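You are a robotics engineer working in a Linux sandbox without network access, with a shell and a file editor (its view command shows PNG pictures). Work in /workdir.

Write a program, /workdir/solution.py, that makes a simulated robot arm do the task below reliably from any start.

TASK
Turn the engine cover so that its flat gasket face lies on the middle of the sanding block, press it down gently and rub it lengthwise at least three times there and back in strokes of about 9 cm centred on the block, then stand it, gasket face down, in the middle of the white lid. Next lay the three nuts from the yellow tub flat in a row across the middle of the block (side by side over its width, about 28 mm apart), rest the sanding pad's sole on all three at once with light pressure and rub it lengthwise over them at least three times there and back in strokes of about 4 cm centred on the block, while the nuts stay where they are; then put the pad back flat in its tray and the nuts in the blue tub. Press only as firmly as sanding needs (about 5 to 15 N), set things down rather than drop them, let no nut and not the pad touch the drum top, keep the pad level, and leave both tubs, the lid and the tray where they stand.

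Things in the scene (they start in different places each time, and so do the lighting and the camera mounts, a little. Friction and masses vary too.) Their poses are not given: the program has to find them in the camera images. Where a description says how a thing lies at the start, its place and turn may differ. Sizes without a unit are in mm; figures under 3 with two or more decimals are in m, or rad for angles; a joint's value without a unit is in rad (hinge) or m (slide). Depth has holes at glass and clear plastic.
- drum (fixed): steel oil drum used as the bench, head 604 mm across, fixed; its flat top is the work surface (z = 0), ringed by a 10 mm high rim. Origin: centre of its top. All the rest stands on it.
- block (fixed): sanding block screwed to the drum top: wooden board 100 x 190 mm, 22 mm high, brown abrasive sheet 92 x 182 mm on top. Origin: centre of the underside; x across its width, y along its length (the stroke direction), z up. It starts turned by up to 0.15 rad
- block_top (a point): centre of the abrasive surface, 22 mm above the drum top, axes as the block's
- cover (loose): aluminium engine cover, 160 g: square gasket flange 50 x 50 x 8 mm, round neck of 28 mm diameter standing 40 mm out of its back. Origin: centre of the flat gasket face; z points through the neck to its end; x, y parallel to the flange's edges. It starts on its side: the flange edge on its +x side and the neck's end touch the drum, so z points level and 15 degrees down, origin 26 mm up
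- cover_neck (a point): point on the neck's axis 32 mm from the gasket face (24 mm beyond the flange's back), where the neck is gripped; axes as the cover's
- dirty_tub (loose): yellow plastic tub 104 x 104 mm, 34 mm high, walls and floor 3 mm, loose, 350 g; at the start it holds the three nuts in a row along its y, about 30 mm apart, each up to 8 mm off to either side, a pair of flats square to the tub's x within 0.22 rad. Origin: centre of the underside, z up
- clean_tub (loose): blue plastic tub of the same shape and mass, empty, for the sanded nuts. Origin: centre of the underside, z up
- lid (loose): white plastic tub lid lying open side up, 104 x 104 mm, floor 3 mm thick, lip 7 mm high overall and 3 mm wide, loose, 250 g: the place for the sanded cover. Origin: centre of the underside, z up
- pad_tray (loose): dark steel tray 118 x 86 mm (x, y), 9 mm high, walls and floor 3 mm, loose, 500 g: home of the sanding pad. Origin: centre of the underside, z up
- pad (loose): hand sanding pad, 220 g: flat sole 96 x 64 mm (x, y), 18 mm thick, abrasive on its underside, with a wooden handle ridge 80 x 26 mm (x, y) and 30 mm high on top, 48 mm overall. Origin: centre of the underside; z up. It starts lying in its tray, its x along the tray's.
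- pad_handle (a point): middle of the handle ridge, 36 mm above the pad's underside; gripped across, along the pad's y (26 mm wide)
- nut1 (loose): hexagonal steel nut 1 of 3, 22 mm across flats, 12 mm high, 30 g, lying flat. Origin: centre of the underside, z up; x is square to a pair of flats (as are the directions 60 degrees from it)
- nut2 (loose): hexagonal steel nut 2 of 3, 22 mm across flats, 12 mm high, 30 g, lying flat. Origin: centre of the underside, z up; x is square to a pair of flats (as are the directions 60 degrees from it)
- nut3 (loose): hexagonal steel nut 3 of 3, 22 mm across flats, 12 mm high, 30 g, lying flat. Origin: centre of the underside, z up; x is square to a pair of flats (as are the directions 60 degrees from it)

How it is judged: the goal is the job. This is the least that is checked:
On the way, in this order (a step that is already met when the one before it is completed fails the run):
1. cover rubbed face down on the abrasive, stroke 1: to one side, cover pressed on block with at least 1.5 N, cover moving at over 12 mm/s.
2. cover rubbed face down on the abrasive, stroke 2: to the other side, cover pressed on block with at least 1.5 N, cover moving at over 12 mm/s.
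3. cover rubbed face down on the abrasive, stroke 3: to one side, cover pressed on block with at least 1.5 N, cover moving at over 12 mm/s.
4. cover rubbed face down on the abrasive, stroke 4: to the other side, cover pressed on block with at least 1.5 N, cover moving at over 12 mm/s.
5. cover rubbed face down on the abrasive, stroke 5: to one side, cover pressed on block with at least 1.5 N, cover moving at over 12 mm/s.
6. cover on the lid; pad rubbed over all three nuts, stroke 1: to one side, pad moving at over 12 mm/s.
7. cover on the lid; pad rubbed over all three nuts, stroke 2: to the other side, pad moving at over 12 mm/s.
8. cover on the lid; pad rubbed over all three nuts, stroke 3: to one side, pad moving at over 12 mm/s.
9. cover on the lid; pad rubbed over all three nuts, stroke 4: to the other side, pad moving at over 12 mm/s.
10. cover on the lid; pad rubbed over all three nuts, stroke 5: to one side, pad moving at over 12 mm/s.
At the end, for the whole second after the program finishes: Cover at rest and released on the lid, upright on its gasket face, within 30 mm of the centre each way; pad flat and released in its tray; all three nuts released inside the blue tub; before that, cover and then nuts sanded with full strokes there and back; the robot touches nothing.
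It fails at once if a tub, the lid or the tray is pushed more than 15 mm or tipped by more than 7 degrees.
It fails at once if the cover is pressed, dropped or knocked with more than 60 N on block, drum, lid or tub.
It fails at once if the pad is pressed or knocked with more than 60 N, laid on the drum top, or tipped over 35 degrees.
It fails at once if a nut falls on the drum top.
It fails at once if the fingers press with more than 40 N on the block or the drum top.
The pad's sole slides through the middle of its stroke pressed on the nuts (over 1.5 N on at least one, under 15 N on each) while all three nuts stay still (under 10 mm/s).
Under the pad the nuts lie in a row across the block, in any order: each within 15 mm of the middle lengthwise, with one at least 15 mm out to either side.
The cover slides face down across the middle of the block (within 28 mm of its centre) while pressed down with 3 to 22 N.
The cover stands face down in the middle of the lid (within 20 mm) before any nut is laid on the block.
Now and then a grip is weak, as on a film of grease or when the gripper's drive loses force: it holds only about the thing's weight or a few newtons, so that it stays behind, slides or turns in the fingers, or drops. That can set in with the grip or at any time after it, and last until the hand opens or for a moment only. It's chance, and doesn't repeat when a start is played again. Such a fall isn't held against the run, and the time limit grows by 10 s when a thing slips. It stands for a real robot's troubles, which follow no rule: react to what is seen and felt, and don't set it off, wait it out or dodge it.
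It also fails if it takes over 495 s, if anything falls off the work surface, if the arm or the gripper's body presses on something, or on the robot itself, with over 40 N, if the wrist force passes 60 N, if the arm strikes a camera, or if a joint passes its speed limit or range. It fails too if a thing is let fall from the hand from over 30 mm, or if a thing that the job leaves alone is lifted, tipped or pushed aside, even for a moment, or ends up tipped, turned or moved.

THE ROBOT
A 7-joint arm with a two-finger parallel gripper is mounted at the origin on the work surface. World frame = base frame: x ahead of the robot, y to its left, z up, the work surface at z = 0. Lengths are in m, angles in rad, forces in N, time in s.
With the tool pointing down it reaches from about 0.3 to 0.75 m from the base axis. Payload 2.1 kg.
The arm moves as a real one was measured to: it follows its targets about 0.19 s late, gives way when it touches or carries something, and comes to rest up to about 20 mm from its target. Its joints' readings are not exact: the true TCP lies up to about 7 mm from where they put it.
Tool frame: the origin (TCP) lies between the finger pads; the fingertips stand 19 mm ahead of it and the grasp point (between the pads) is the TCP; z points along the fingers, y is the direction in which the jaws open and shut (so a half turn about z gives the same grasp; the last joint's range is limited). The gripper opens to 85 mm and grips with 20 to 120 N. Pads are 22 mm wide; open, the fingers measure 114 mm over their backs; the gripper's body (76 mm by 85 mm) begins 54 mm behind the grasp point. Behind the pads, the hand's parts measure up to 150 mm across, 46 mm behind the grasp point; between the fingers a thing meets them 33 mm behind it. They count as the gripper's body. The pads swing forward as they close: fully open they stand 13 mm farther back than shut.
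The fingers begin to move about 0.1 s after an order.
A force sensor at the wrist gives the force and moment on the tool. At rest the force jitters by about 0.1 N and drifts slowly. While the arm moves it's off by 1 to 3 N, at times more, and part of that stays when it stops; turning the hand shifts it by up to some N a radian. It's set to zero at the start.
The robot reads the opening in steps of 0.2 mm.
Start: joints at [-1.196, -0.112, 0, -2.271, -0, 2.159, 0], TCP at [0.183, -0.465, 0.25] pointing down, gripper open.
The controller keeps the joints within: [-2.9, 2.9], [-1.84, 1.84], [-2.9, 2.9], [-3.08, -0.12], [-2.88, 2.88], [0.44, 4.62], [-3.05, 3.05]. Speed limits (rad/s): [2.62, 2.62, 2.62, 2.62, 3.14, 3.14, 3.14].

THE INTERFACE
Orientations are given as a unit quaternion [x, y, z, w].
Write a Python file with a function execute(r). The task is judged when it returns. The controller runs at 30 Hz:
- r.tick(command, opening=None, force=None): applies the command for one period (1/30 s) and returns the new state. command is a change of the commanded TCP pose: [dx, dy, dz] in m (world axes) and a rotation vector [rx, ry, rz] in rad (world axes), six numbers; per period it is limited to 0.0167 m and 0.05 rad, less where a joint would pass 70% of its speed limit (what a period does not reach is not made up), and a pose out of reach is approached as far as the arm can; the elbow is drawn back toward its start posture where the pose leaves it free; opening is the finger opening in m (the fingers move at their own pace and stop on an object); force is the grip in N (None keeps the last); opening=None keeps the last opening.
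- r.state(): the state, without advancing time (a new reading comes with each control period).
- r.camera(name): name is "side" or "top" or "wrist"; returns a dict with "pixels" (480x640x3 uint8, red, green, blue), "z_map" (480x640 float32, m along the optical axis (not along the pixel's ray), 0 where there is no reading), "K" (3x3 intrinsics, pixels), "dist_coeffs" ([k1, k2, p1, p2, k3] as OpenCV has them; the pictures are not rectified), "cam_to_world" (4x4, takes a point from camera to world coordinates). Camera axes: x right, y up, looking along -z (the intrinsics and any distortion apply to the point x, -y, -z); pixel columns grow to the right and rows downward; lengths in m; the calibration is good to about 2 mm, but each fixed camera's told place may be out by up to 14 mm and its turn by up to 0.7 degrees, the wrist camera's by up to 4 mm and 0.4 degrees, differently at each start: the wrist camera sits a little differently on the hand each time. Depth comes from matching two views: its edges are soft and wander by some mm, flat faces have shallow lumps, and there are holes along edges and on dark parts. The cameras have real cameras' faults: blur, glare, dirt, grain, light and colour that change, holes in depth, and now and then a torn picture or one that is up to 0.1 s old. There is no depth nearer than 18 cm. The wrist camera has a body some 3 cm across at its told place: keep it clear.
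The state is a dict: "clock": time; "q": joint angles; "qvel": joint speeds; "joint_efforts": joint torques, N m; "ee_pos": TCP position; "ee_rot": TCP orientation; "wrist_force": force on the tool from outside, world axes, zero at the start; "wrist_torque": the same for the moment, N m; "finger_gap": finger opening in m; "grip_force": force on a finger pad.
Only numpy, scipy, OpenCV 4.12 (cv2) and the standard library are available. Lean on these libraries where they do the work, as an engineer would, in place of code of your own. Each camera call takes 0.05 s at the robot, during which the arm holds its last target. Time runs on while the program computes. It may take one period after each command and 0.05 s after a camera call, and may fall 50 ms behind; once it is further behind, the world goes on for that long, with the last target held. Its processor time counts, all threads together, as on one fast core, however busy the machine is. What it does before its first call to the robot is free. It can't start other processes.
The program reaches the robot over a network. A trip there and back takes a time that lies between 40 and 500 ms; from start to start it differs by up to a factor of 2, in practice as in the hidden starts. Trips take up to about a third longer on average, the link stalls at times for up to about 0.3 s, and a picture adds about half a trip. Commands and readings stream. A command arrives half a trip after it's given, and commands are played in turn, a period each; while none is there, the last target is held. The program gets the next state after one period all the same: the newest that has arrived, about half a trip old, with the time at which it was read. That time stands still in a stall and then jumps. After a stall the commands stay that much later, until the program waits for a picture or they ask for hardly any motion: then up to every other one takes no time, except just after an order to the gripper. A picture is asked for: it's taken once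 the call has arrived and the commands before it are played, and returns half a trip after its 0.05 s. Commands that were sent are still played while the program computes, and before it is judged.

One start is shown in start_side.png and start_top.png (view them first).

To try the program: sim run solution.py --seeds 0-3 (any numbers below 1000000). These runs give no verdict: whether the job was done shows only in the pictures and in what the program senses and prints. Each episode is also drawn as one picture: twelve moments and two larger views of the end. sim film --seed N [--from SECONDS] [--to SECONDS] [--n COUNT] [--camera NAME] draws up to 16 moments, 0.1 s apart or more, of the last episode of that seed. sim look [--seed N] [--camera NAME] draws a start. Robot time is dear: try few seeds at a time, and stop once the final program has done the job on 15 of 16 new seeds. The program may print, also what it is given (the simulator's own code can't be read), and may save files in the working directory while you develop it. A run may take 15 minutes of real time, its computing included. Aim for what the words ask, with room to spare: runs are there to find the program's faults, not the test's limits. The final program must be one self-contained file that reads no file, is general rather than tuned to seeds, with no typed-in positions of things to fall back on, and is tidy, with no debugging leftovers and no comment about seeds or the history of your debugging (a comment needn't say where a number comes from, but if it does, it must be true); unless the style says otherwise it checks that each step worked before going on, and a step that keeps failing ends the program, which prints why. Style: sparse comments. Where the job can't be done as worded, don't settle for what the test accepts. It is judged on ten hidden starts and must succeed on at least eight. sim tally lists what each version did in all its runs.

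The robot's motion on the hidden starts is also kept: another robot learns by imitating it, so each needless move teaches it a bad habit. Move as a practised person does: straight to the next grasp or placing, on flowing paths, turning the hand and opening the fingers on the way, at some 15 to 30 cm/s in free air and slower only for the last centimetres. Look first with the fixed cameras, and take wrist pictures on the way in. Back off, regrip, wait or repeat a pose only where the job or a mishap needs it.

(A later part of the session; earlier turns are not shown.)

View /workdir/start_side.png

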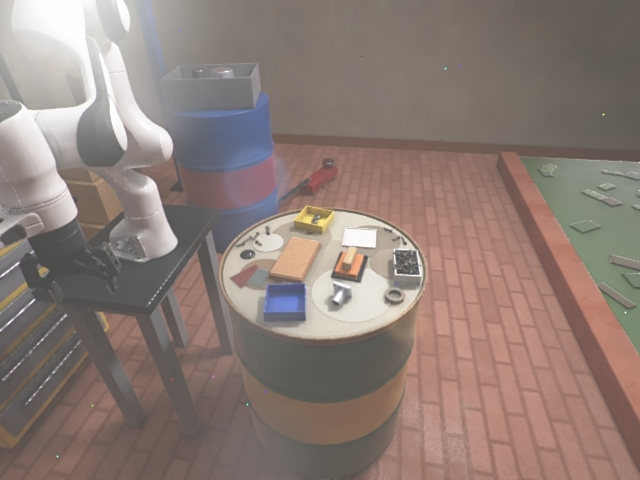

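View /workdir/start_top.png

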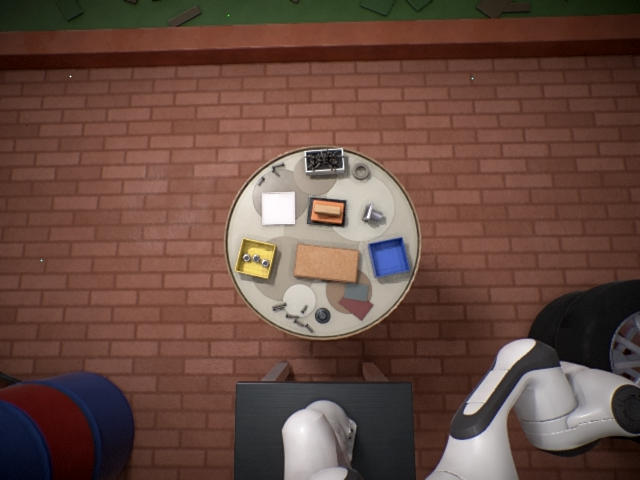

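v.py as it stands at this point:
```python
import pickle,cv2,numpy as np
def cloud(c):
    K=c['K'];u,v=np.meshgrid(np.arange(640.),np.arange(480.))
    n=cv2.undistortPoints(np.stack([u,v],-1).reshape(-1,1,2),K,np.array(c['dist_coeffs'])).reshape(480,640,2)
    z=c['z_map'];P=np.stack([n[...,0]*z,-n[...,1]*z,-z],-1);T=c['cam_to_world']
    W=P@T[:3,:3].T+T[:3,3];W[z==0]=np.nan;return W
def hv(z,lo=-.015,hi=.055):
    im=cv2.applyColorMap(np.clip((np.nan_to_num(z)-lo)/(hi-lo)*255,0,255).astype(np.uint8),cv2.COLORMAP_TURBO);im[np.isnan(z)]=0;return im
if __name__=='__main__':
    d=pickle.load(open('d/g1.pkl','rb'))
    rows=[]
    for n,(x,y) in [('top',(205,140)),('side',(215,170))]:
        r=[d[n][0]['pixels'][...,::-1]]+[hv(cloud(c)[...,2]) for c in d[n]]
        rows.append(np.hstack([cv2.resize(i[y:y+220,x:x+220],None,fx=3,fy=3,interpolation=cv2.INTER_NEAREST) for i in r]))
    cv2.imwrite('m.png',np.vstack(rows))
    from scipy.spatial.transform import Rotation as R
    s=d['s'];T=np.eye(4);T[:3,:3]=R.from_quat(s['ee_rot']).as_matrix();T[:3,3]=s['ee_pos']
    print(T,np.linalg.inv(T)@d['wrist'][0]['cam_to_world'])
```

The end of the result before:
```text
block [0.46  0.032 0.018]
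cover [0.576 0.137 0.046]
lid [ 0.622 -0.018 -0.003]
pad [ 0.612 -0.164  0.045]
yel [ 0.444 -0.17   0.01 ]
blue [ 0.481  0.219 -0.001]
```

```bash
cd /workdir; time sim run ex1.py --seeds 1; python3 -c "import matplotlib" ; cat > p1.py <<'E'
from v import *
from scipy.spatial.transform import Rotation as R
L,pics=pickle.load(open('d/ex1.pkl','rb'))
np.set_printoptions(precision=1,suppress=True,linewidth=200)
for i,(p,q,s,_) in enumerate(L):
    if i%6==0: print(i,round(s['clock'],2),p*1e3,'e',(s['ee_pos']-p)*1e3,'r',np.degrees((R.from_quat(s['ee_rot'])*R.from_quat(q).inv()).as_rotvec()),'F',s['wrist_force'],s['wrist_torque']*10,round(s['finger_gap']*1e3,1))
a=[np.vstack([c['pixels'][...,::-1],hv(cloud(c)[...,2])]) for c in pics[1:]]
cv2.imwrite('m.png',np.vstack([np.hstack(a[:3]),np.hstack(a[3:6])]))
E
python3 p1.py
```

View /workdir/m.png

```text
seed 1: ran (56.56 s)
  peaks (forces smoothed over 0.04 s; joint_speed as a share of its limit): {'wrist_N': 26.67, 'joint_speed': 0.19}
seed 1 drawn, picture: /workdir/pics/film_2_1.png
1 run
0 0.0 [ 183.  -465.2  247.9] e [0. 0. 0.] r [0. 0. 0.] F [0. 0. 0.] [ 0.  -0.1  0. ] 85.3
6 0.0 [ 183.  -465.2  247.9] e [0. 0. 0.] r [0. 0. 0.] F [0. 0. 0.] [ 0.  -0.1  0. ] 85.3
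12 0.21 [ 183.  -465.2  247.9] e [ 0. -0.  0.] r [-0. -0.  0.] F [-0.1  0.  -0.1] [-0.   0.  -0.1] 85.3
18 0.41 [ 185.2 -462.5  248. ] e [-2.2 -2.7 -0. ] r [ 0.   0.  -0.4] F [ 0. -0.  0.] [-0.1  0.   0. ] 85.3
24 0.61 [ 195.9 -449.2  248. ] e [-12.9 -16.   -0.1] r [ 0.   0.  -2.4] F [-0.   0.  -0.3] [-0.  -0.1  0. ] 85.3
30 0.78 [ 214.5 -426.3  248.1] e [-31.5 -38.9  -0.2] r [ 0.   0.  -5.7] F [-0.1  0.  -0.2] [-0.  0.  0.] 85.3
36 1.02 [ 239.6 -395.4  248.3] e [-56.5 -69.8  -0.3] r [  0.    0.  -10.3] F [-0.2 -0.1  0.1] [-0.1  0.2 -0. ] 85.3
42 1.12 [ 269.8 -358.1  248.4] e [ -85.1 -106.3   -0.6] r [  0.    0.1 -15.6] F [-0.7 -0.4 -0.1] [-0.3  0.5 -0. ] 85.3
48 1.37 [ 303.8 -316.2  248.6] e [-107.  -139.7   -3.7] r [  0.3   0.4 -20.1] F [ 0.1 -0.1  0.9] [-0.6  0.4 -0. ] 85.3
54 1.61 [ 340.2 -271.2  248.8] e [-117.7 -158.6   -5.9] r [  0.5   0.9 -22.6] F [-1.   2.  -1.5] [-0.5  0.1  0. ] 85.3
60 1.69 [ 377.8 -224.8  249. ] e [-143.9 -192.1   -5.7] r [  0.4   1.  -27.6] F [-0.4 -0.6 -0.5] [-0.4  0.1  0.1] 85.3
66 1.98 [ 415.1 -178.8  249.2] e [-135.5 -182.5   -3.8] r [  0.2   1.  -26.5] F [-0.2  0.5  0.4] [-0.2  0.1  0.2] 85.3
72 2.21 [ 450.9 -134.6  249.4] e [-132.  -176.3   -3. ] r [  0.1   0.9 -26. ] F [ 2.   2.7 -1. ] [-0.   0.   0.2] 85.3
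78 2.33 [483.8 -94.  249.6] e [-142.3 -187.4   -2.8] r [  0.    0.8 -27.7] F [0.9 0.9 0.6] [0.  0.1 0.2] 85.3
84 2.62 [512.4 -58.7 249.7] e [-124.1 -152.9   -3.6] r [ -0.2   0.9 -22.9] F [2.2 2.  1.8] [ 0.2 -0.1  0.4] 85.3
90 2.77 [535.5 -30.3 249.9] e [-124.4 -143.4   -1.8] r [ -0.6   0.7 -21.5] F [0.4 2.  1.6] [0.4 0.3 0.4] 85.3
96 3.01 [551.6 -10.4 250. ] e [-103.3 -111.5    1.8] r [ -0.6   0.2 -16.7] F [-0.2  2.6 -0.3] [0.4 0.4 0.4] 85.3
102 3.2 [559.4  -0.7 250. ] e [-81.  -82.6   1.8] r [  0.1  -0.1 -12.6] F [ 2.7  2.7 -1.7] [0.3 0.4 0.4] 85.3
108 4.2 [560.   0. 250.] e [-1.4  1.8 -3.3] r [ 0.7 -1.   0.6] F [ 1.   2.9 -0.1] [-0.3  0.8  0.6] 85.3
114 4.4 [560.   0. 250.] e [-1.2  1.2 -3. ] r [ 0.7 -1.1  0.6] F [0.8 3.1 0.1] [-0.2  0.8  0.5] 85.3
120 4.64 [560.   0. 250.] e [-1.2  1.3 -3. ] r [ 0.7 -1.1  0.6] F [ 0.8  3.2 -0. ] [-0.   0.9  0.6] 85.3
126 4.85 [560.   0. 250.] e [-1.2  1.2 -3.1] r [ 0.7 -1.1  0.6] F [ 1.1  3.3 -0.1] [-0.1  0.8  0.6] 85.3
132 4.97 [560.   0. 250.] e [-1.1  1.  -3.1] r [ 0.7 -1.1  0.6] F [ 0.8  3.  -0.2] [-0.1  0.8  0.6] 85.3
138 5.12 [560.   0. 250.] e [-1.1  0.8 -3.2] r [ 0.6 -1.   0.6] F [1.  3.1 0.2] [-0.1  0.9  0.6] 85.3
144 5.43 [560.   0. 250.] e [-1.   0.6 -3.3] r [ 0.5 -1.   0.5] F [1.1 3.1 0. ] [-0.   0.9  0.6] 85.3
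150 6.43 [560.    0.2 249.8] e [-0.8 -0.1 -3.4] r [ 0.3 -1.   0.5] F [1.  3.5 0.3] [-0.   0.8  0.6] 85.3
156 6.64 [561.3   8.5 241.5] e [-2.  -8.3  4.9] r [ 0.3 -1.   0.5] F [0.7 3.2 0.2] [0.1 0.8 0.6] 85.3
162 6.79 [564.   26.3 223.7] e [ -4.8 -26.2  22.7] r [ 0.3 -1.   0.5] F [1.  3.2 0.1] [0.  0.8 0.5] 85.3
168 7.03 [567.7  50.  200. ] e [ -8.4 -49.8  46.4] r [ 0.3 -1.   0.5] F [0.9 3.2 0. ] [-0.   0.8  0.6] 85.3
174 7.25 [571.7  75.8 174.2] e [-12.5 -74.4  71.7] r [ 0.3 -1.   0.7] F [0.7 2.6 0.3] [-0.4  0.8  0.5] 85.3
180 7.45 [575.4 100.1 149.9] e [-17.5 -87.9  88.6] r [ 0.4 -0.2  0.8] F [1.5 2.7 1.5] [-0.5  0.5  0.6] 85.3
186 7.62 [578.3 119.1 130.9] e [-19.3 -89.5  93.9] r [0.7 0.4 0.8] F [ 0.2  2.6 -0.5] [-0.2  0.5  0.6] 85.3
192 7.82 [579.9 129.3 120.7] e [-15.9 -75.   80. ] r [0.7 0.5 0.8] F [-0.1  3.4  2.2] [-0.2  0.4  0.5] 85.3
198 8.01 [580. 130. 120.] e [-13.  -50.8  54.3] r [0.7 0.6 0.8] F [0.2 3.9 0.9] [-0.   0.4  0.5] 85.3
204 8.22 [580. 130. 120.] e [-12.4 -25.8  27.6] r [0.6 0.7 0.9] F [ 1.3  4.2 -1.4] [0.2 0.4 0.5] 85.3
210 8.45 [580. 130. 120.] e [-11.4  -6.    6.5] r [0.6 0.8 0.9] F [ 1.8  3.6 -0.7] [0.3 0.4 0.6] 85.3
216 8.62 [580. 130. 120.] e [-9.6  0.4 -0.9] r [0.6 0.9 0.9] F [ 1.4  3.8 -0.5] [0.3 0.3 0.6] 85.3
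222 8.82 [580. 130. 120.] e [-7.5 -0.6 -1.3] r [0.4 0.8 0.8] F [ 1.2  2.8 -0. ] [-0.   0.3  0.5] 85.3
228 9.03 [580. 130. 120.] e [-6.4 -1.9 -0.9] r [0.2 0.7 0.8] F [ 1.1  3.1 -0.1] [0.  0.3 0.6] 85.3
234 10.08 [580.7 124.5 120. ] e [-6.5  2.2 -1.4] r [-0.6  0.6  0.9] F [1.1 3.2 0.2] [0.2 0.4 0.6] 85.3
240 10.25 [583.8  99.8 120. ] e [-9.6 26.8 -1.4] r [-0.6  0.6  0.9] F [1.  3.1 0. ] [0.2 0.4 0.6] 85.3
246 10.48 [588.3  63.3 120. ] e [-14.2  63.4  -1.4] r [-0.6  0.6  0.9] F [0.9 3.3 0.2] [0.2 0.5 0.5] 85.3
252 10.62 [593.3  23.8 120. ] e [-19.  102.1  -1.4] r [-0.6  0.6  0.8] F [ 1.5  3.3 -0.4] [0.4 0.5 0.5] 85.3
258 10.87 [597.5  -9.8 120. ] e [-20.5 122.   -1.8] r [-0.9  0.6 -0.1] F [-0.3  4.2  0.1] [0.9 0.5 0.6] 85.3
264 11.06 [599.8 -28.6 120. ] e [-18.1 111.8  -2.2] r [-1.   0.6 -0.3] F [-0.8  3.7  0.8] [0.8 0.3 0.6] 85.3
270 11.25 [600. -30. 120.] e [-13.9  73.2  -2.4] r [-1.   0.7 -0.4] F [2.1 3.6 0.7] [0.2 0.3 0.6] 85.3
276 11.47 [600. -30. 120.] e [-10.7  31.   -1. ] r [-0.9  0.6 -0.6] F [ 1.5  1.9 -0.9] [-0.5  0.3  0.6] 85.3
282 11.69 [600. -30. 120.] e [-8.5 10.2  0.4] r [-0.8  0.4 -0.5] F [ 0.5  3.  -0.7] [0.2 0.5 0.5] 85.3
288 11.88 [600. -30. 120.] e [-6.9 -0.1  0.4] r [-0.8  0.3 -0.6] F [0.7 2.6 0.4] [-0.2  0.5  0.5] 85.3
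294 12.07 [600. -30. 120.] e [-6.5 -1.3 -0.3] r [-0.8  0.3 -0.6] F [ 1.2  3.1 -0.3] [0.2 0.4 0.5] 85.3
300 12.25 [600. -30. 120.] e [-6.4 -1.3 -0.3] r [-0.8  0.3 -0.6] F [ 1.2  3.2 -0. ] [0.3 0.5 0.6] 85.3
306 13.16 [600.  -35.1 120.7] e [-6.4  3.9 -0.9] r [-0.8  0.3 -0.6] F [0.9 3.  0.1] [0.3 0.5 0.6] 85.3
312 13.43 [600.  -58.3 123.8] e [-6.4 27.  -4. ] r [-0.8  0.3 -0.6] F [1.2 3.1 0. ] [0.3 0.5 0.6] 85.3
318 13.61 [600.  -92.6 128.3] e [-6.4 61.3 -8.6] r [-0.8  0.3 -0.6] F [1.3 3.1 0.1] [0.3 0.5 0.5] 85.3
324 13.81 [ 600.  -129.6  133.3] e [ -6.3  98.3 -13.5] r [-0.8  0.3 -0.5] F [ 1.2  3.1 -0.1] [0.3 0.5 0.5] 75.5
330 14.02 [ 600.  -161.1  137.5] e [ -5.7 124.3 -16.9] r [-0.8  0.2 -0.4] F [ 1.2  3.4 -0.6] [1.  0.6 0.7] 50.1
336 14.23 [ 600.  -178.7  139.8] e [ -4.4 116.2 -16.3] r [-0.9 -0.2 -0.4] F [0.5 3.3 1.7] [0.8 0.6 0.6] 50.0
342 14.43 [ 600. -180.  140.] e [ -3.1  79.  -11.6] r [-1.  -0.8 -0.5] F [ 0.9  4.  -0.1] [0.3 0.6 0.6] 50.0
348 14.61 [ 600. -180.  140.] e [-3.5 45.4 -7.4] r [-1.  -1.  -0.6] F [1.6 3.4 0.1] [0.1 0.8 0.5] 50.0
354 14.81 [ 600. -180.  140.] e [-3.9 14.9 -3.2] r [-1.1 -0.9 -0.6] F [ 1.2  2.5 -0.3] [-0.1  0.8  0.6] 50.0
360 15.03 [ 600. -180.  140.] e [-3.1 -1.7 -1.4] r [-1.1 -0.9 -0.7] F [1.2 1.9 0.2] [-0.3  0.8  0.5] 50.0
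366 15.24 [ 600. -180.  140.] e [-2.4 -2.4 -2.1] r [-1.1 -0.9 -0.7] F [ 1.2  3.2 -0.1] [0.4 0.7 0.5] 50.0
372 15.43 [ 600. -180.  140.] e [-2.3 -2.3 -2.2] r [-1.1 -0.9 -0.7] F [1.2 2.9 0.1] [0.4 0.7 0.5] 50.0
378 16.51 [ 596.9 -180.2  139.1] e [ 1.3 -0.4 -1.3] r [-1.  -0.9  0.2] F [ 0.8  2.9 -0. ] [0.3 0.9 0.5] 50.0
384 16.71 [ 582.3 -181.3  135. ] e [15.9  0.7  2.8] r [-1.  -0.9  3.8] F [ 0.9  3.1 -0.2] [0.4 0.8 0.6] 50.0
390 16.91 [ 559.5 -182.9  128.4] e [38.7  2.3  9.4] r [-1.  -0.8  9.4] F [ 0.8  2.9 -0.1] [0.3 0.8 0.6] 50.0
396 17.1 [ 532.3 -184.8  120.7] e [65.8  3.8 17.1] r [-1.1 -0.8 16. ] F [ 0.8  3.3 -0. ] [0.4 0.8 0.5] 40.0
402 17.27 [ 504.8 -186.8  112.8] e [91.3  3.5 23.8] r [-1.1 -0.6 22.3] F [1.1 2.7 0.1] [0.2 0.5 0.7] 40.0
408 17.52 [ 481.  -188.5  106. ] e [100.    3.3  20.1] r [-0.3  0.7 23.9] F [ 2.5  3.3 -0.4] [0.3 0.2 0.6] 40.0
414 17.71 [ 464.8 -189.7  101.4] e [94.8  1.9 15.8] r [-0.1  1.2 22.3] F [ 2.7  4.1 -0.8] [0.2 0.  0.6] 40.0
420 17.9 [ 460. -190.  100.] e [73.1 -0.5  9.9] r [-0.2  1.3 17.1] F [2.2 3.2 0.2] [0.3 0.1 0.5] 40.0
426 18.0 [ 460. -190.  100.] e [58.8 -1.6  6.5] r [-0.2  1.3 13.8] F [1.1 2.1 0.2] [0.3 0.2 0.4] 40.0
432 18.29 [ 460. -190.  100.] e [22.2 -3.  -2.3] r [-0.2  1.3  5.6] F [ 1.2  2.  -0.5] [0.2 0.4 0.4] 40.0
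438 18.51 [ 460. -190.  100.] e [ 6.3 -2.6 -5.4] r [-0.1  1.3  2.2] F [0.4 1.7 0. ] [0.2 0.4 0.3] 40.0
444 18.69 [ 460. -190.  100.] e [ 2.5 -2.3 -5.1] r [-0.   1.2  1.4] F [ 1.5  1.3 -0. ] [0.2 0.2 0.4] 40.0
450 18.91 [ 460. -190.  100.] e [ 2.3 -2.8 -4.6] r [-0.1  1.2  1.3] F [ 1.4  1.2 -0.2] [0.2 0.1 0.2] 40.0
456 19.88 [ 460.  -189.7  100. ] e [ 2.3 -3.  -4.8] r [0.1 1.1 1. ] F [ 1.4  1.3 -0.1] [0.1 0.  0.3] 40.0
462 20.15 [ 460.  -176.3  101.3] e [  2.3 -16.4  -6.1] r [ 0.1  1.1 -1.1] F [ 1.1  1.1 -0.2] [ 0.2 -0.   0.2] 40.0
468 20.36 [ 460.  -147.5  104. ] e [  2.3 -45.2  -8.8] r [ 0.1  1.1 -5.9] F [ 1.   1.3 -0.2] [ 0.2 -0.   0.3] 40.0
474 20.55 [ 460.  -109.3  107.7] e [  2.3 -83.1 -12.5] r [  0.    1.1 -12.1] F [ 1.1  0.8 -0.2] [-0.2  0.   0.4] 30.4
480 20.73 [460.  -67.6 111.7] e [   3.2 -118.3  -16.5] r [  0.1   1.1 -18.2] F [1.3 0.8 0.1] [0.  0.  0.2] 4.2
486 20.93 [460.  -28.3 115.4] e [   4.  -145.   -19.5] r [  0.3   1.2 -23.4] F [ 1.1 -0.2 -0.3] [-0.7  0.1  0.3] 0.0
492 21.13 [460.    2.4 118.3] e [   5.4 -146.   -20.2] r [  0.3   1.2 -24.4] F [ 0.7  2.1 -0.9] [-0.5  0.   0.3] 0.0
498 21.33 [460.   18.8 119.9] e [   6.8 -119.4  -17.6] r [  0.4   1.2 -20.9] F [ 1.8  2.  -0.2] [-0.   0.1  0.4] 0.0
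504 21.57 [460.  20. 120.] e [  6.6 -69.8 -12.1] r [  0.5   0.9 -13.2] F [0.3 1.3 0.1] [0.1 0.2 0.4] 0.0
510 21.72 [460.  20. 120.] e [  6.1 -41.1  -9. ] r [ 0.5  0.7 -8.6] F [1.3 2.1 2.1] [0.4 0.4 0.5] 0.0
516 21.91 [460.  20. 120.] e [  5.7 -12.8  -6.1] r [ 0.5  0.4 -4. ] F [-0.1  2.4  0.2] [0.6 0.4 0.6] 0.0
522 22.15 [460.  20. 120.] e [ 5.4  2.6 -4.6] r [ 0.4  0.3 -1.4] F [ 1.2  3.6 -0.2] [0.4 0.5 0.6] 0.0
528 22.34 [460.  20. 120.] e [ 5.2  3.  -4.7] r [ 0.4  0.3 -1. ] F [1.2 3.  0.1] [-0.   0.4  0.6] 0.0
534 22.56 [460.  20. 120.] e [ 5.2  2.3 -4.7] r [ 0.4  0.3 -1. ] F [1.4 2.8 0.3] [-0.   0.4  0.4] 0.0
540 23.47 [460.4  20.  120. ] e [ 4.8  2.2 -4.8] r [ 0.4  0.3 -1. ] F [1.1 3.1 0.3] [0.1 0.5 0.6] 0.0
546 23.73 [462.3  20.  120. ] e [ 2.9  2.2 -4.8] r [ 0.4  0.3 -1. ] F [1.1 3.1 0. ] [0.1 0.3 0.5] 0.0
552 23.87 [465.  20. 120.] e [ 0.2  2.2 -4.8] r [ 0.4  0.3 -1. ] F [1.  3.2 0.2] [0.1 0.4 0.6] 0.0
558 24.17 [468.  20. 120.] e [-2.8  2.2 -4.8] r [ 0.4  0.3 -1. ] F [1.1 3.3 0.1] [-0.   0.5  0.6] 0.0
564 24.38 [470.5  20.  120. ] e [-5.3  2.  -4.8] r [ 0.4  0.3 -1. ] F [1.2 3.1 0.2] [0.1 0.4 0.5] 0.0
570 24.59 [471.9  20.  120. ] e [-6.7  1.9 -4.8] r [ 0.4  0.3 -1. ] F [ 1.1  3.  -0.1] [0.  0.4 0.6] 0.0
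576 24.77 [471.6  20.  120. ] e [-6.4  1.8 -4.8] r [ 0.3  0.3 -1. ] F [1.4 3.1 0.1] [0.  0.5 0.6] 0.0
582 24.95 [469.7  20.  120. ] e [-3.6  1.7 -4.2] r [ 0.3  0.2 -1. ] F [ 1.2  3.2 -0.2] [0.  0.5 0.6] 0.0
588 25.11 [467.  20. 120.] e [ 0.6  1.7 -3.2] r [ 0.3  0.  -1. ] F [1.5 3.  0.3] [0.1 0.5 0.6] 0.0
594 25.36 [464.  20. 120.] e [ 4.5  1.7 -2.5] r [ 0.3 -0.1 -1. ] F [1.1 3.2 0. ] [0.  0.6 0.6] 0.0
600 25.56 [461.5  20.  120. ] e [ 7.   1.7 -2.5] r [ 0.3 -0.1 -1. ] F [1.3 3.1 0.1] [0.1 0.5 0.5] 0.0
606 25.7 [460.1  20.  120. ] e [ 8.4  1.8 -2.5] r [ 0.3 -0.1 -1. ] F [1.3 3.1 0.1] [0.  0.5 0.6] 0.0
612 25.98 [459.6  20.  120. ] e [ 8.9  1.9 -2.5] r [ 0.3 -0.1 -1. ] F [ 1.2  3.3 -0.1] [0.  0.6 0.6] 0.0
618 26.17 [457.7  20.  120. ] e [ 9.8  1.9 -3.2] r [ 0.3  0.  -1. ] F [ 1.2  3.2 -0. ] [-0.   0.5  0.6] 0.0
624 26.39 [455.  20. 120.] e [10.9  1.9 -4.3] r [ 0.3  0.2 -1. ] F [ 1.1  3.  -0.2] [0.1 0.5 0.6] 0.0
630 26.57 [452.  20. 120.] e [13.3  1.9 -4.7] r [ 0.3  0.3 -1. ] F [ 1.2  3.  -0.1] [0.1 0.5 0.5] 0.0
636 26.73 [449.5  20.  120. ] e [15.4  1.9 -5. ] r [ 0.3  0.3 -1. ] F [1.  2.9 0.2] [0.1 0.4 0.5] 0.0
642 26.93 [448.1  20.  120. ] e [15.3  1.8 -5.4] r [ 0.3  0.4 -1. ] F [1.1 3.2 0.3] [0.1 0.4 0.5] 0.0
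648 27.17 [448.4  20.  120. ] e [11.7  1.8 -5.4] r [ 0.2  0.5 -1. ] F [1.3 3.  0.1] [0.1 0.4 0.5] 0.0
654 27.36 [450.3  20.  120. ] e [ 6.9  1.7 -5.1] r [ 0.2  0.6 -0.9] F [ 1.1  2.8 -0.1] [0.  0.4 0.5] 0.0
660 27.56 [453.  20. 120.] e [ 1.4  1.6 -4.9] r [ 0.2  0.6 -0.9] F [ 1.5  2.9 -0.1] [0.1 0.4 0.5] 0.0
666 27.79 [456.  20. 120.] e [-3.4  1.6 -4.6] r [ 0.2  0.6 -0.9] F [1.1 3.  0.2] [0.1 0.4 0.5] 0.0
672 27.99 [458.5  20.  120. ] e [-6.   1.5 -4.5] r [ 0.2  0.6 -0.9] F [1.3 3.2 0. ] [0.  0.4 0.6] 0.0
678 28.07 [459.9  20.  120. ] e [-7.4  1.5 -4.5] r [ 0.2  0.6 -0.9] F [1.2 3.1 0.1] [0.1 0.4 0.6] 0.0
684 28.35 [460.   20.4 120. ] e [-7.5  0.9 -4.5] r [ 0.2  0.6 -0.9] F [1.4 3.1 0.1] [0.  0.5 0.5] 0.0
690 28.59 [460.   22.3 120. ] e [-7.1 -1.  -4.2] r [ 0.2  0.6 -0.9] F [1.2 3.  0.2] [0.1 0.5 0.6] 0.0
696 28.73 [460.  25. 120.] e [-6.  -3.8 -3.4] r [ 0.2  0.5 -1. ] F [ 0.9  3.1 -0. ] [0.  0.3 0.5] 0.0
702 28.96 [460.  28. 120.] e [-4.5 -6.7 -2.4] r [ 0.2  0.3 -1. ] F [1.3 3.  0. ] [0.1 0.5 0.5] 0.0
708 29.12 [460.   30.5 120. ] e [-4.3 -8.9 -2.3] r [ 0.2  0.3 -0.9] F [ 1.3  3.3 -0.2] [0.  0.5 0.6] 0.0
714 29.37 [460.   31.9 120. ] e [-4.4 -8.3 -2.3] r [ 0.2  0.3 -0.7] F [ 1.   3.4 -0.1] [0.  0.5 0.6] 0.0
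720 29.54 [460.   31.6 120. ] e [-4.5 -5.9 -2.2] r [ 0.2  0.3 -0.4] F [ 1.2  3.  -0.2] [-0.   0.5  0.4] 0.0
726 29.77 [460.   29.7 120. ] e [-4.5 -1.3 -2.1] r [ 0.2  0.3 -0.1] F [0.5 3.1 0.1] [0.1 0.5 0.5] 0.0
732 29.99 [460.  27. 120.] e [-4.5  3.4 -2. ] r [0.2 0.3 0.2] F [ 1.3  3.2 -0.1] [0.2 0.5 0.5] 0.0
738 30.18 [460.  24. 120.] e [-4.5  7.2 -2. ] r [0.2 0.3 0.3] F [ 0.8  3.2 -0.2] [0.2 0.5 0.5] 0.0
744 30.37 [460.   21.5 120. ] e [-4.5  9.7 -2. ] r [0.2 0.3 0.3] F [1.2 3.  0.1] [0.1 0.5 0.6] 0.0
750 30.47 [460.   20.1 120. ] e [-4.4 10.6 -2. ] r [0.2 0.3 0.2] F [ 1.4  3.1 -0. ] [0.1 0.5 0.5] 0.0
756 30.74 [460.   19.6 120. ] e [-4.2  8.1 -2. ] r [ 0.2  0.3 -0.2] F [ 0.7  3.2 -0. ] [0.1 0.6 0.7] 0.0
762 30.98 [460.   17.7 120. ] e [-4.1  7.2 -2. ] r [ 0.2  0.3 -0.5] F [ 1.4  2.8 -0. ] [0.1 0.5 0.6] 0.0
768 31.18 [460.  15. 120.] e [-4.   8.3 -2. ] r [ 0.2  0.3 -0.7] F [ 1.3  3.2 -0. ] [0.1 0.5 0.6] 0.0
774 31.38 [460.  12. 120.] e [-4.  10.6 -2. ] r [ 0.2  0.3 -0.8] F [1.1 3.  0. ] [0.1 0.5 0.6] 0.0
780 31.57 [460.    9.5 120. ] e [-3.9 12.5 -2. ] r [ 0.2  0.3 -0.9] F [ 1.2  3.  -0.3] [0.1 0.5 0.5] 0.0
786 31.78 [460.    8.1 120. ] e [-3.9 12.  -2. ] r [ 0.2  0.3 -0.9] F [1.1 3.2 0.2] [0.  0.5 0.5] 0.0
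792 31.93 [460.    8.4 120. ] e [-3.8 10.  -2. ] r [ 0.2  0.3 -0.9] F [ 1.   3.  -0.4] [0.1 0.5 0.6] 0.0
798 32.17 [460.   10.3 120. ] e [-3.7  5.1 -2. ] r [ 0.2  0.3 -0.8] F [ 1.   3.  -0.1] [0.  0.6 0.5] 0.0
804 32.37 [460.  13. 120.] e [-3.6  0.6 -2. ] r [ 0.2  0.2 -0.8] F [ 1.1  3.3 -0.2] [0.1 0.5 0.6] 0.0
810 32.58 [460.  16. 120.] e [-3.6 -3.3 -2. ] r [ 0.2  0.2 -0.8] F [0.9 3.2 0.3] [0.  0.5 0.5] 0.0
816 32.71 [460.   18.5 120. ] e [-3.6 -5.8 -2. ] r [ 0.2  0.2 -0.8] F [0.8 3.2 0.2] [-0.   0.5  0.5] 0.0
822 32.99 [460.   19.9 120. ] e [-3.6 -7.2 -2. ] r [ 0.2  0.2 -0.8] F [0.9 3.3 0.2] [0.  0.4 0.5] 0.0
828 33.18 [460.   20.  120.4] e [-3.6 -6.6 -2.4] r [ 0.2  0.2 -0.8] F [1.1 2.9 0.4] [-0.   0.4  0.5] 0.0
834 33.27 [460.   20.  122.3] e [-3.6 -5.8 -4.3] r [ 0.2  0.2 -0.6] F [1.5 2.9 0.3] [0.1 0.5 0.5] 0.0
840 33.57 [460.  20. 125.] e [-3.7 -2.8 -7. ] r [ 0.2  0.2 -0.3] F [0.6 3.4 0. ] [0.1 0.5 0.6] 0.0
846 33.79 [460.  20. 128.] e [ -3.8  -2.2 -10. ] r [ 0.2  0.3 -0.2] F [1.1 3.  0. ] [-0.   0.5  0.6] 0.0
852 33.95 [460.   20.  130.5] e [ -3.7  -2.2 -12.5] r [ 0.2  0.2 -0.2] F [1.  2.8 0. ] [0.  0.5 0.6] 0.0
858 34.17 [460.   20.  131.9] e [ -2.8  -2.1 -13.2] r [ 0.2  0.1 -0.2] F [ 0.9  2.8 -0.2] [0.1 0.5 0.5] 0.0
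864 34.36 [460.   20.  131.6] e [ -1.3  -2.1 -11.8] r [ 0.2 -0.  -0.2] F [0.9 2.6 0.3] [0.  0.5 0.5] 0.0
870 34.53 [460.   20.  129.7] e [ 0.2 -2.  -8.8] r [ 0.2 -0.2 -0.2] F [1.2 3.2 0.1] [0.  0.5 0.5] 0.0
876 34.78 [460.  20. 127.] e [ 1.6 -1.9 -3.7] r [ 0.2 -0.5 -0.2] F [ 0.7  2.8 -0. ] [0.  0.7 0.5] 0.0
882 34.98 [460.  20. 124.] e [ 2.1 -1.8  0.5] r [ 0.2 -0.6 -0.2] F [1.1 2.9 0.3] [0.  0.7 0.5] 0.0
888 35.17 [460.   20.  121.5] e [ 2.2 -1.8  3. ] r [ 0.2 -0.7 -0.2] F [1.  3.1 0.2] [0.1 0.7 0.5] 0.0
894 35.38 [460.   20.  120.1] e [ 2.2 -1.8  4.4] r [ 0.2 -0.6 -0.2] F [1.  3.  0.2] [0.  0.7 0.5] 0.0
900 35.53 [460.   20.  119.6] e [ 2.2 -1.7  5. ] r [ 0.2 -0.7 -0.2] F [1.1 2.8 0.1] [0.  0.7 0.6] 0.0
906 35.77 [460.   20.  117.7] e [ 2.1 -1.7  6.6] r [ 0.2 -0.6 -0.2] F [1.1 3.  0.4] [0.1 0.8 0.5] 0.0
912 35.98 [460.  20. 115.] e [ 1.3 -1.8  7.6] r [ 0.2 -0.4 -0.2] F [1.  3.2 0.3] [-0.   0.6  0.5] 0.0
918 36.16 [460.  20. 112.] e [ 0.7 -1.8  9.2] r [ 0.2 -0.2 -0.2] F [ 1.   3.3 -0.1] [0.1 0.6 0.6] 0.0
924 36.28 [460.   20.  109.5] e [ 0.4 -1.8 11.3] r [ 0.2 -0.2 -0.2] F [0.9 3.1 0.1] [0.1 0.7 0.5] 0.0
930 36.59 [460.   20.  108.1] e [-0.6 -1.8 10.3] r [ 0.2  0.1 -0.2] F [ 0.6  2.8 -0.1] [0.1 0.4 0.6] 0.0
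936 36.76 [460.   20.  108.4] e [-1.7 -1.9  7.8] r [ 0.2  0.4 -0.2] F [1.1 2.9 0.2] [0.1 0.5 0.5] 0.0
942 36.98 [460.   20.  110.3] e [-2.7 -1.9  2.9] r [ 0.2  0.7 -0.2] F [0.9 3.  0.4] [0.  0.4 0.6] 0.0
948 37.18 [460.  20. 113.] e [-2.7 -1.9 -1.9] r [ 0.2  0.7 -0.2] F [1.1 3.3 0.1] [0.  0.3 0.5] 0.0
954 37.38 [460.  20. 116.] e [-2.7 -1.9 -5.8] r [ 0.2  0.8 -0.2] F [1.3 3.3 0. ] [0.  0.4 0.6] 0.0
960 37.59 [460.   20.  118.5] e [-2.7 -1.9 -8.4] r [ 0.2  0.8 -0.2] F [1.2 3.3 0.1] [0.1 0.3 0.5] 0.0
966 37.78 [460.   20.  119.9] e [-2.7 -1.9 -9.8] r [ 0.2  0.8 -0.2] F [1.4 3.1 0.4] [0.  0.4 0.5] 0.0
972 37.93 [460.   20.  117.6] e [-2.7 -1.8 -7.5] r [ 0.2  0.8 -0.2] F [1.2 3.1 0.1] [0.1 0.3 0.5] 0.0
978 38.14 [460.  20. 107.] e [-2.6 -1.8  3.3] r [ 0.2  0.7 -0.2] F [1.  3.  0.2] [0.1 0.4 0.6] 0.0
984 38.35 [460.   20.   92.5] e [-1.6 -1.7 19.6] r [ 0.2  0.5 -0.1] F [1.6 2.8 0.4] [0.1 0.5 0.5] 0.0
990 38.58 [460.   20.   78.8] e [-1.  -1.7 34.7] r [ 0.2  0.3 -0.1] F [1.4 3.1 0. ] [0.1 0.5 0.5] 0.0
996 38.78 [460.   20.   70.6] e [-1.2 -1.7 42.4] r [ 0.2  0.4 -0.1] F [1.4 2.9 0.6] [0.1 0.4 0.6] 0.0
1002 38.92 [460.  20.  70.] e [-1.4 -1.7 39.1] r [ 0.2  0.5 -0.1] F [0.8 3.1 0.3] [-0.   0.4  0.6] 0.0
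1008 39.15 [460.  20.  70.] e [-1.7 -1.8 22.4] r [ 0.2  0.5 -0.2] F [ 0.6  2.9 -0.3] [0.  0.4 0.5] 0.0
1014 39.35 [460.  20.  70.] e [-2.  -1.9  9.4] r [ 0.1  0.7 -0.2] F [ 0.7  3.6 -0.2] [0.1 0.3 0.5] 0.0
1020 39.55 [460.  20.  70.] e [-2.5 -2.   2.7] r [ 0.1  0.8 -0.2] F [1.1 3.2 0.4] [0.1 0.4 0.6] 0.0
1026 39.77 [460.  20.  70.] e [-2.4 -1.9  1.6] r [ 0.1  0.8 -0.2] F [1.1 3.3 0.3] [0.1 0.4 0.5] 0.0
1032 39.98 [460.   20.   68.4] e [-2.3 -1.9  3.2] r [ 0.1  0.8 -0.2] F [1.  3.2 0.1] [0.2 0.4 0.5] 0.0
1038 40.1 [460.  20.  66.] e [-2.3 -1.9  5.6] r [ 0.1  0.8 -0.2] F [1.  3.  0.4] [0.1 0.4 0.6] 0.0
1044 40.35 [460.   20.   63.6] e [-2.3 -1.9  8.1] r [ 0.1  0.8 -0.2] F [1.  3.  0.2] [0.1 0.3 0.6] 0.0
1050 40.56 [460.   20.   61.2] e [-2.2 -1.9 10.4] r [ 0.1  0.7 -0.2] F [1.1 2.9 0.2] [0.1 0.4 0.5] 0.0
1056 40.67 [460.   20.   58.8] e [-2.1 -1.9 12.3] r [ 0.1  0.7 -0.2] F [1. 3. 0.] [0.1 0.4 0.6] 0.0
1062 40.97 [460.   20.   56.4] e [-2.1 -1.9 11.1] r [ 0.1  0.7 -0.2] F [1.4 3.2 0.5] [0.1 0.3 0.6] 0.0
1068 41.17 [460.  20.  54.] e [-2.2 -1.9 10.7] r [ 0.1  0.7 -0.2] F [1.5 2.9 0. ] [0.  0.3 0.5] 0.0
1074 41.37 [460.   20.   51.6] e [-2.2 -1.9 10.8] r [ 0.1  0.7 -0.2] F [1.2 2.9 0.8] [0.1 0.4 0.6] 0.0
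1080 41.55 [460.   20.   49.2] e [-2.3 -1.9 11.2] r [ 0.1  0.7 -0.2] F [0.8 2.9 0.8] [0.1 0.3 0.5] 0.0
1086 41.77 [460.   20.   46.8] e [-2.3 -1.9 11.1] r [ 0.1  0.7 -0.2] F [1.  3.3 0.3] [0.  0.3 0.5] 0.0
1092 41.94 [460.   20.   44.4] e [-2.4 -1.9 11.5] r [ 0.1  0.7 -0.2] F [1.1 3.3 0.3] [0.1 0.4 0.6] 0.0
1098 42.12 [460.  20.  42.] e [-2.4 -1.9 11.8] r [ 0.1  0.7 -0.2] F [0.8 3.  0.5] [0.  0.3 0.6] 0.0
1104 42.39 [460.   20.   39.6] e [-2.6 -2.  11.1] r [ 0.1  0.7 -0.2] F [1.  3.  0.3] [0.1 0.4 0.6] 0.0
1110 42.57 [460.   20.   37.2] e [-2.7 -2.  11.4] r [ 0.1  0.7 -0.2] F [1.  3.6 0.4] [0.1 0.4 0.6] 0.0
1116 42.76 [460.   20.   34.8] e [-2.8 -2.  11.7] r [ 0.1  0.7 -0.2] F [1.1 2.9 0.3] [0.1 0.4 0.5] 0.0
1122 42.98 [460.   20.   32.4] e [-3.  -2.  11.6] r [ 0.1  0.7 -0.2] F [1.2 2.9 0.3] [0.1 0.4 0.6] 0.0
1128 43.17 [460.  20.  30.] e [-3.  -2.  12.2] r [ 0.1  0.7 -0.2] F [-2.5  2.9  7.6] [-0.6  9.1  0.6] 0.0
1134 43.3 [460.   20.   27.6] e [-3.  -2.  14.6] r [ 0.1  0.7 -0.2] F [-2.   3.   7.1] [-0.6  9.3  0.7] 0.0
1140 43.52 [460.   20.   25.2] e [-3. -2. 17.] r [ 0.1  0.7 -0.2] F [-2.3  2.6  7.1] [-0.5  9.3  0.7] 0.0
1146 43.77 [460.   20.   22.8] e [-3.1 -2.  19.4] r [ 0.1  0.7 -0.2] F [-2.4  2.9  7.9] [-0.5  9.7  0.6] 0.0
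1152 43.98 [460.   20.   20.4] e [-3.  -2.  21.7] r [ 0.1  0.7 -0.2] F [-3.1  2.6 10. ] [-0.6 12.1  0.6] 0.0
1158 44.19 [460.  20.  20.] e [-3.  -2.  22.1] r [ 0.1  0.6 -0.2] F [-4.3  2.7 13. ] [-0.3 15.   0.7] -0.0
1164 44.35 [460.  20.  20.] e [-3.1 -2.  22. ] r [ 0.1  0.6 -0.2] F [-5.1  2.9 14.8] [-0.3 17.3  0.6] -0.0
1170 44.5 [460.  20.  20.] e [-3.1 -2.  22. ] r [ 0.1  0.6 -0.2] F [-5.7  2.9 16.8] [-0.4 19.3  0.7] -0.0
1176 44.74 [460.  20.  20.] e [-3.1 -2.  21.9] r [ 0.1  0.6 -0.2] F [-6.6  2.8 19.3] [-0.4 22.   0.7] -0.0
1182 44.98 [460.  20.  20.] e [-3.1 -2.  21.9] r [ 0.1  0.6 -0.2] F [-6.6  2.7 19.3] [-0.3 21.9  0.7] -0.0
1188 45.15 [460.   21.8  20. ] e [-3.1 -3.8 21.9] r [ 0.1  0.6 -0.2] F [-6.7  2.8 19.2] [-0.4 22.   0.7] -0.0
1194 45.38 [460.   27.8  20. ] e [-3.1 -9.7 21.9] r [ 0.1  0.6 -0.2] F [-6.7  2.9 19.3] [-0.4 22.1  0.7] -0.0
1200 45.59 [460.   36.2  20. ] e [ -3.1 -18.2  21.9] r [ 0.1  0.6 -0.2] F [-6.6  2.9 19.3] [-0.3 22.   0.7] -0.0
1206 45.73 [460.   45.3  20. ] e [ -3.1 -27.3  21.9] r [ 0.1  0.6 -0.2] F [-6.7  2.  19.2] [-2.3 21.9  0.7] -0.0
1212 45.99 [460.   53.5  20. ] e [ -3.1 -35.2  21.9] r [ 0.1  0.6 -0.1] F [-6.5 -2.2 19.4] [-13.8  21.7   0.7] 0.0
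1218 46.17 [460.   58.8  20. ] e [ -3.1 -40.3  21.9] r [0.  0.6 0.1] F [-6.7 -5.8 19.3] [-24.3  21.2   0.6] 0.0
1224 46.38 [460.   59.4  20. ] e [ -3.1 -40.6  21.9] r [-0.2  0.6  0. ] F [-6.4 -9.3 19.1] [-34.7  20.7   0.6] 0.0
1230 46.58 [460.   51.3  20. ] e [ -3.1 -32.3  21.9] r [-0.5  0.5 -0.1] F [ -6.2 -13.1  19.1] [-45.1  19.9   0.5] 0.0
1236 46.73 [460.   36.5  20. ] e [ -3.1 -17.3  21.9] r [-0.7  0.5 -0.3] F [ -5.6 -15.2  18.9] [-50.4  19.3   0.6] 0.0
1242 46.99 [460.   18.5  20. ] e [ 0.7 23.7 21.9] r [-0.5 -0.6  0.5] F [-1.   0.4 15. ] [-9.3  5.2  0.2] -0.0
1248 47.18 [460.    0.7  20. ] e [ 1.  46.1 21.9] r [-0.4 -0.8  0.8] F [-0.9 -0.2 14.3] [-8.5  5.8  0.3] -0.0
1254 47.37 [460.  -13.2  20. ] e [ 1.  59.6 21.9] r [-0.4 -0.7  0.6] F [-1.7  6.8 14.5] [10.7  8.1  0.7] -0.0
1260 47.52 [460.  -19.8  20. ] e [ 1.3 65.4 21.9] r [-0.3 -0.8  0.3] F [-1.6 12.8 14.4] [27.7  9.4  1.1] -0.0
1266 47.68 [460.  -16.4  20. ] e [ 2.7 50.2 21.9] r [-0.2 -0.8  0.1] F [-0.2  5.6 11.3] [5.4 2.9 0.6] -0.0
1272 47.88 [460.   -4.5  20. ] e [ 4.3 18.9 21.8] r [-0.1 -1.  -0. ] F [-0.1  9.5 15.4] [17.6  4.3  1.1] -0.0
1278 48.17 [460.   12.3  20. ] e [  5.  -18.2  21.8] r [-0.1 -1.1 -0.2] F [ 1.1  4.5 13.6] [3.9 1.7 0.7] -0.0
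1284 48.36 [460.   30.7  20. ] e [  5.  -39.8  21.8] r [-0.1 -1.1 -0.2] F [ 0.3  8.4 13.9] [14.9  2.1  0.9] -0.0
1290 48.58 [460.   46.9  20. ] e [  5.  -55.7  21.8] r [-0.1 -1.1 -0.2] F [ 0.3  2.  13.9] [-2.6  2.5  0.6] -0.0
1296 48.77 [460.   57.6  20. ] e [  5.1 -66.   21.8] r [-0.1 -1.1 -0.1] F [ 0.1 -5.7 14.1] [-25.1   3.2  -0. ] -0.0
1302 48.97 [460.   59.7  20. ] e [  5.3 -56.3  21.8] r [-0.1 -1.1  0.2] F [1.5 0.1 9.6] [-5.7 -1.6  0.5] -0.0
1308 49.13 [460.   55.6  20. ] e [  5.3 -33.1  21.8] r [-0.  -1.2  0.4] F [ 1.6 -0.1 13.6] [-5.4  0.2  0.5] -0.0
1314 49.38 [460.   48.2  20. ] e [ 4.9 -4.9 21.8] r [ 0.1 -1.3  0.5] F [ 0.5 -0.1 13.9] [-7.8  1.4  0.2] -0.0
1320 49.49 [460.   39.2  20. ] e [ 4.7  9.  21.8] r [ 0.1 -1.3  0.5] F [ 0.7 -2.  13.6] [-16.8   0.7   0.2] -0.0
1326 49.74 [460.   30.4  20. ] e [ 4.7 18.9 21.8] r [ 0.1 -1.3  0.5] F [ 0.6 -2.2 13.7] [-13.5   1.6   0.1] 0.0
1332 49.92 [460.   23.4  20. ] e [ 4.7 25.7 21.8] r [ 0.1 -1.3  0.5] F [ 0.2  0.6 13.7] [-6.   2.5  0.4] 0.0
1338 50.13 [460.   20.1  20. ] e [ 4.7 28.8 21.8] r [ 0.1 -1.3  0.4] F [-0.4  5.2 13.4] [7.1 3.9 0.7] 0.0
1344 50.36 [460.  20.  20.] e [ 4.8 28.5 21.8] r [ 0.1 -1.3  0.4] F [-0.9 10.3 13.9] [21.9  5.5  1. ] -0.0
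1350 50.56 [460.  20.  20.] e [ 5.  25.8 21.8] r [ 0.1 -1.3  0.2] F [-1.3 11.5 13.2] [25.5  5.7  1.2] -0.0
1356 50.78 [460.   20.   20.1] e [ 6.1 13.5 21.7] r [ 0.  -1.3 -0.2] F [-0.5  6.8 15.1] [13.4  3.6  0.9] -0.0
1362 50.94 [460.   20.   21.3] e [ 6.2 11.2 20.5] r [ 0.  -1.3 -0.3] F [-0.4  8.4 14.4] [14.6  4.3  1. ] -0.0
1368 51.12 [460.   20.   23.9] e [ 6.2 11.1 17.9] r [ 0.  -1.3 -0.3] F [-0.3  8.3 14.2] [14.9  4.4  1. ] -0.0
1374 51.38 [460.   20.   27.6] e [ 6.2 11.1 14.2] r [ 0.  -1.3 -0.3] F [-0.6  8.4 14.5] [14.8  4.4  0.9] -0.0
1380 51.58 [460.   20.   32.1] e [ 6.2 11.1  9.7] r [ 0.  -1.3 -0.3] F [-0.4  8.2 14.4] [14.9  4.3  1. ] -0.0
1386 51.78 [460.   20.   37.4] e [ 6.2 11.2  4.5] r [ 0.  -1.3 -0.3] F [-0.5  8.3 14.5] [14.9  4.3  1. ] -0.0
1392 51.92 [460.   20.   43.1] e [ 6.2 11.2 -1.2] r [ 0.  -1.3 -0.3] F [-0.4  8.4 14.6] [14.8  4.4  1. ] -0.0
1398 52.17 [460.  20.  49.] e [ 6.3 11.2 -7.1] r [ 0.  -1.3 -0.3] F [-0.2  8.  11.2] [14.2  3.8  1. ] -0.0
1404 52.35 [460.  20.  55.] e [  6.4  11.2 -13. ] r [ 0.  -1.3 -0.3] F [0.1 7.9 8.6] [13.5  3.4  0.9] -0.0
1410 52.57 [460.   20.   60.8] e [  6.5  11.1 -18.6] r [ 0.  -1.3 -0.3] F [0.6 5.9 5. ] [8.  2.  0.7] -0.0
1416 52.78 [460.   20.   66.2] e [  6.4   8.3 -23.8] r [ 0.  -1.3 -0.5] F [1.1 3.9 0.9] [2.1 0.1 0.5] -0.0
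1422 52.93 [460.  20.  71.] e [  5.2   4.9 -28.1] r [-0.  -0.9 -0.6] F [1.3 3.  0.1] [-0.   0.8  0.6] 0.0
1428 53.17 [460.  20.  75.] e [  4.9   3.4 -26.7] r [-0.  -0.8 -0.7] F [1.4 2.9 0.2] [0.  0.8 0.6] 0.0
1434 53.37 [460.   20.   77.9] e [  5.4   3.4 -23.3] r [-0.  -0.8 -0.7] F [0.6 2.9 0.2] [0.2 0.7 0.6] 0.0
1440 53.58 [460.   20.   79.7] e [  5.7   3.4 -19. ] r [-0.  -0.8 -0.7] F [1.  3.  0.2] [0.1 0.7 0.6] 0.0
1446 53.77 [460.  20.  80.] e [  5.8   3.4 -15. ] r [-0.  -0.8 -0.7] F [0.5 3.3 0.2] [0.1 0.7 0.5] 0.0
1452 53.98 [460.  20.  80.] e [  5.9   3.4 -11.1] r [-0.  -0.8 -0.7] F [1.3 3.2 0.2] [0.1 0.7 0.5] 0.0
1458 54.17 [460.  20.  80.] e [ 6.   3.4 -8.5] r [-0.  -0.8 -0.7] F [1.  2.7 0.1] [0.2 0.8 0.5] 0.0
1464 54.32 [460.  20.  80.] e [ 6.   3.4 -7.3] r [-0.  -0.8 -0.7] F [1.2 3.  0.3] [0.1 0.7 0.6] 0.0
1470 54.54 [460.  20.  80.] e [ 6.   3.4 -6.8] r [-0.  -0.9 -0.7] F [1.  3.1 0.2] [0.1 0.9 0.5] 0.0

real	1m16.339s
user	0m0.030s
sys	0m0.017s
Traceback (most recent call last):
  File "<string>", line 1, in <module>
    import matplotlib
ModuleNotFoundError: No module named 'matplotlib'
```

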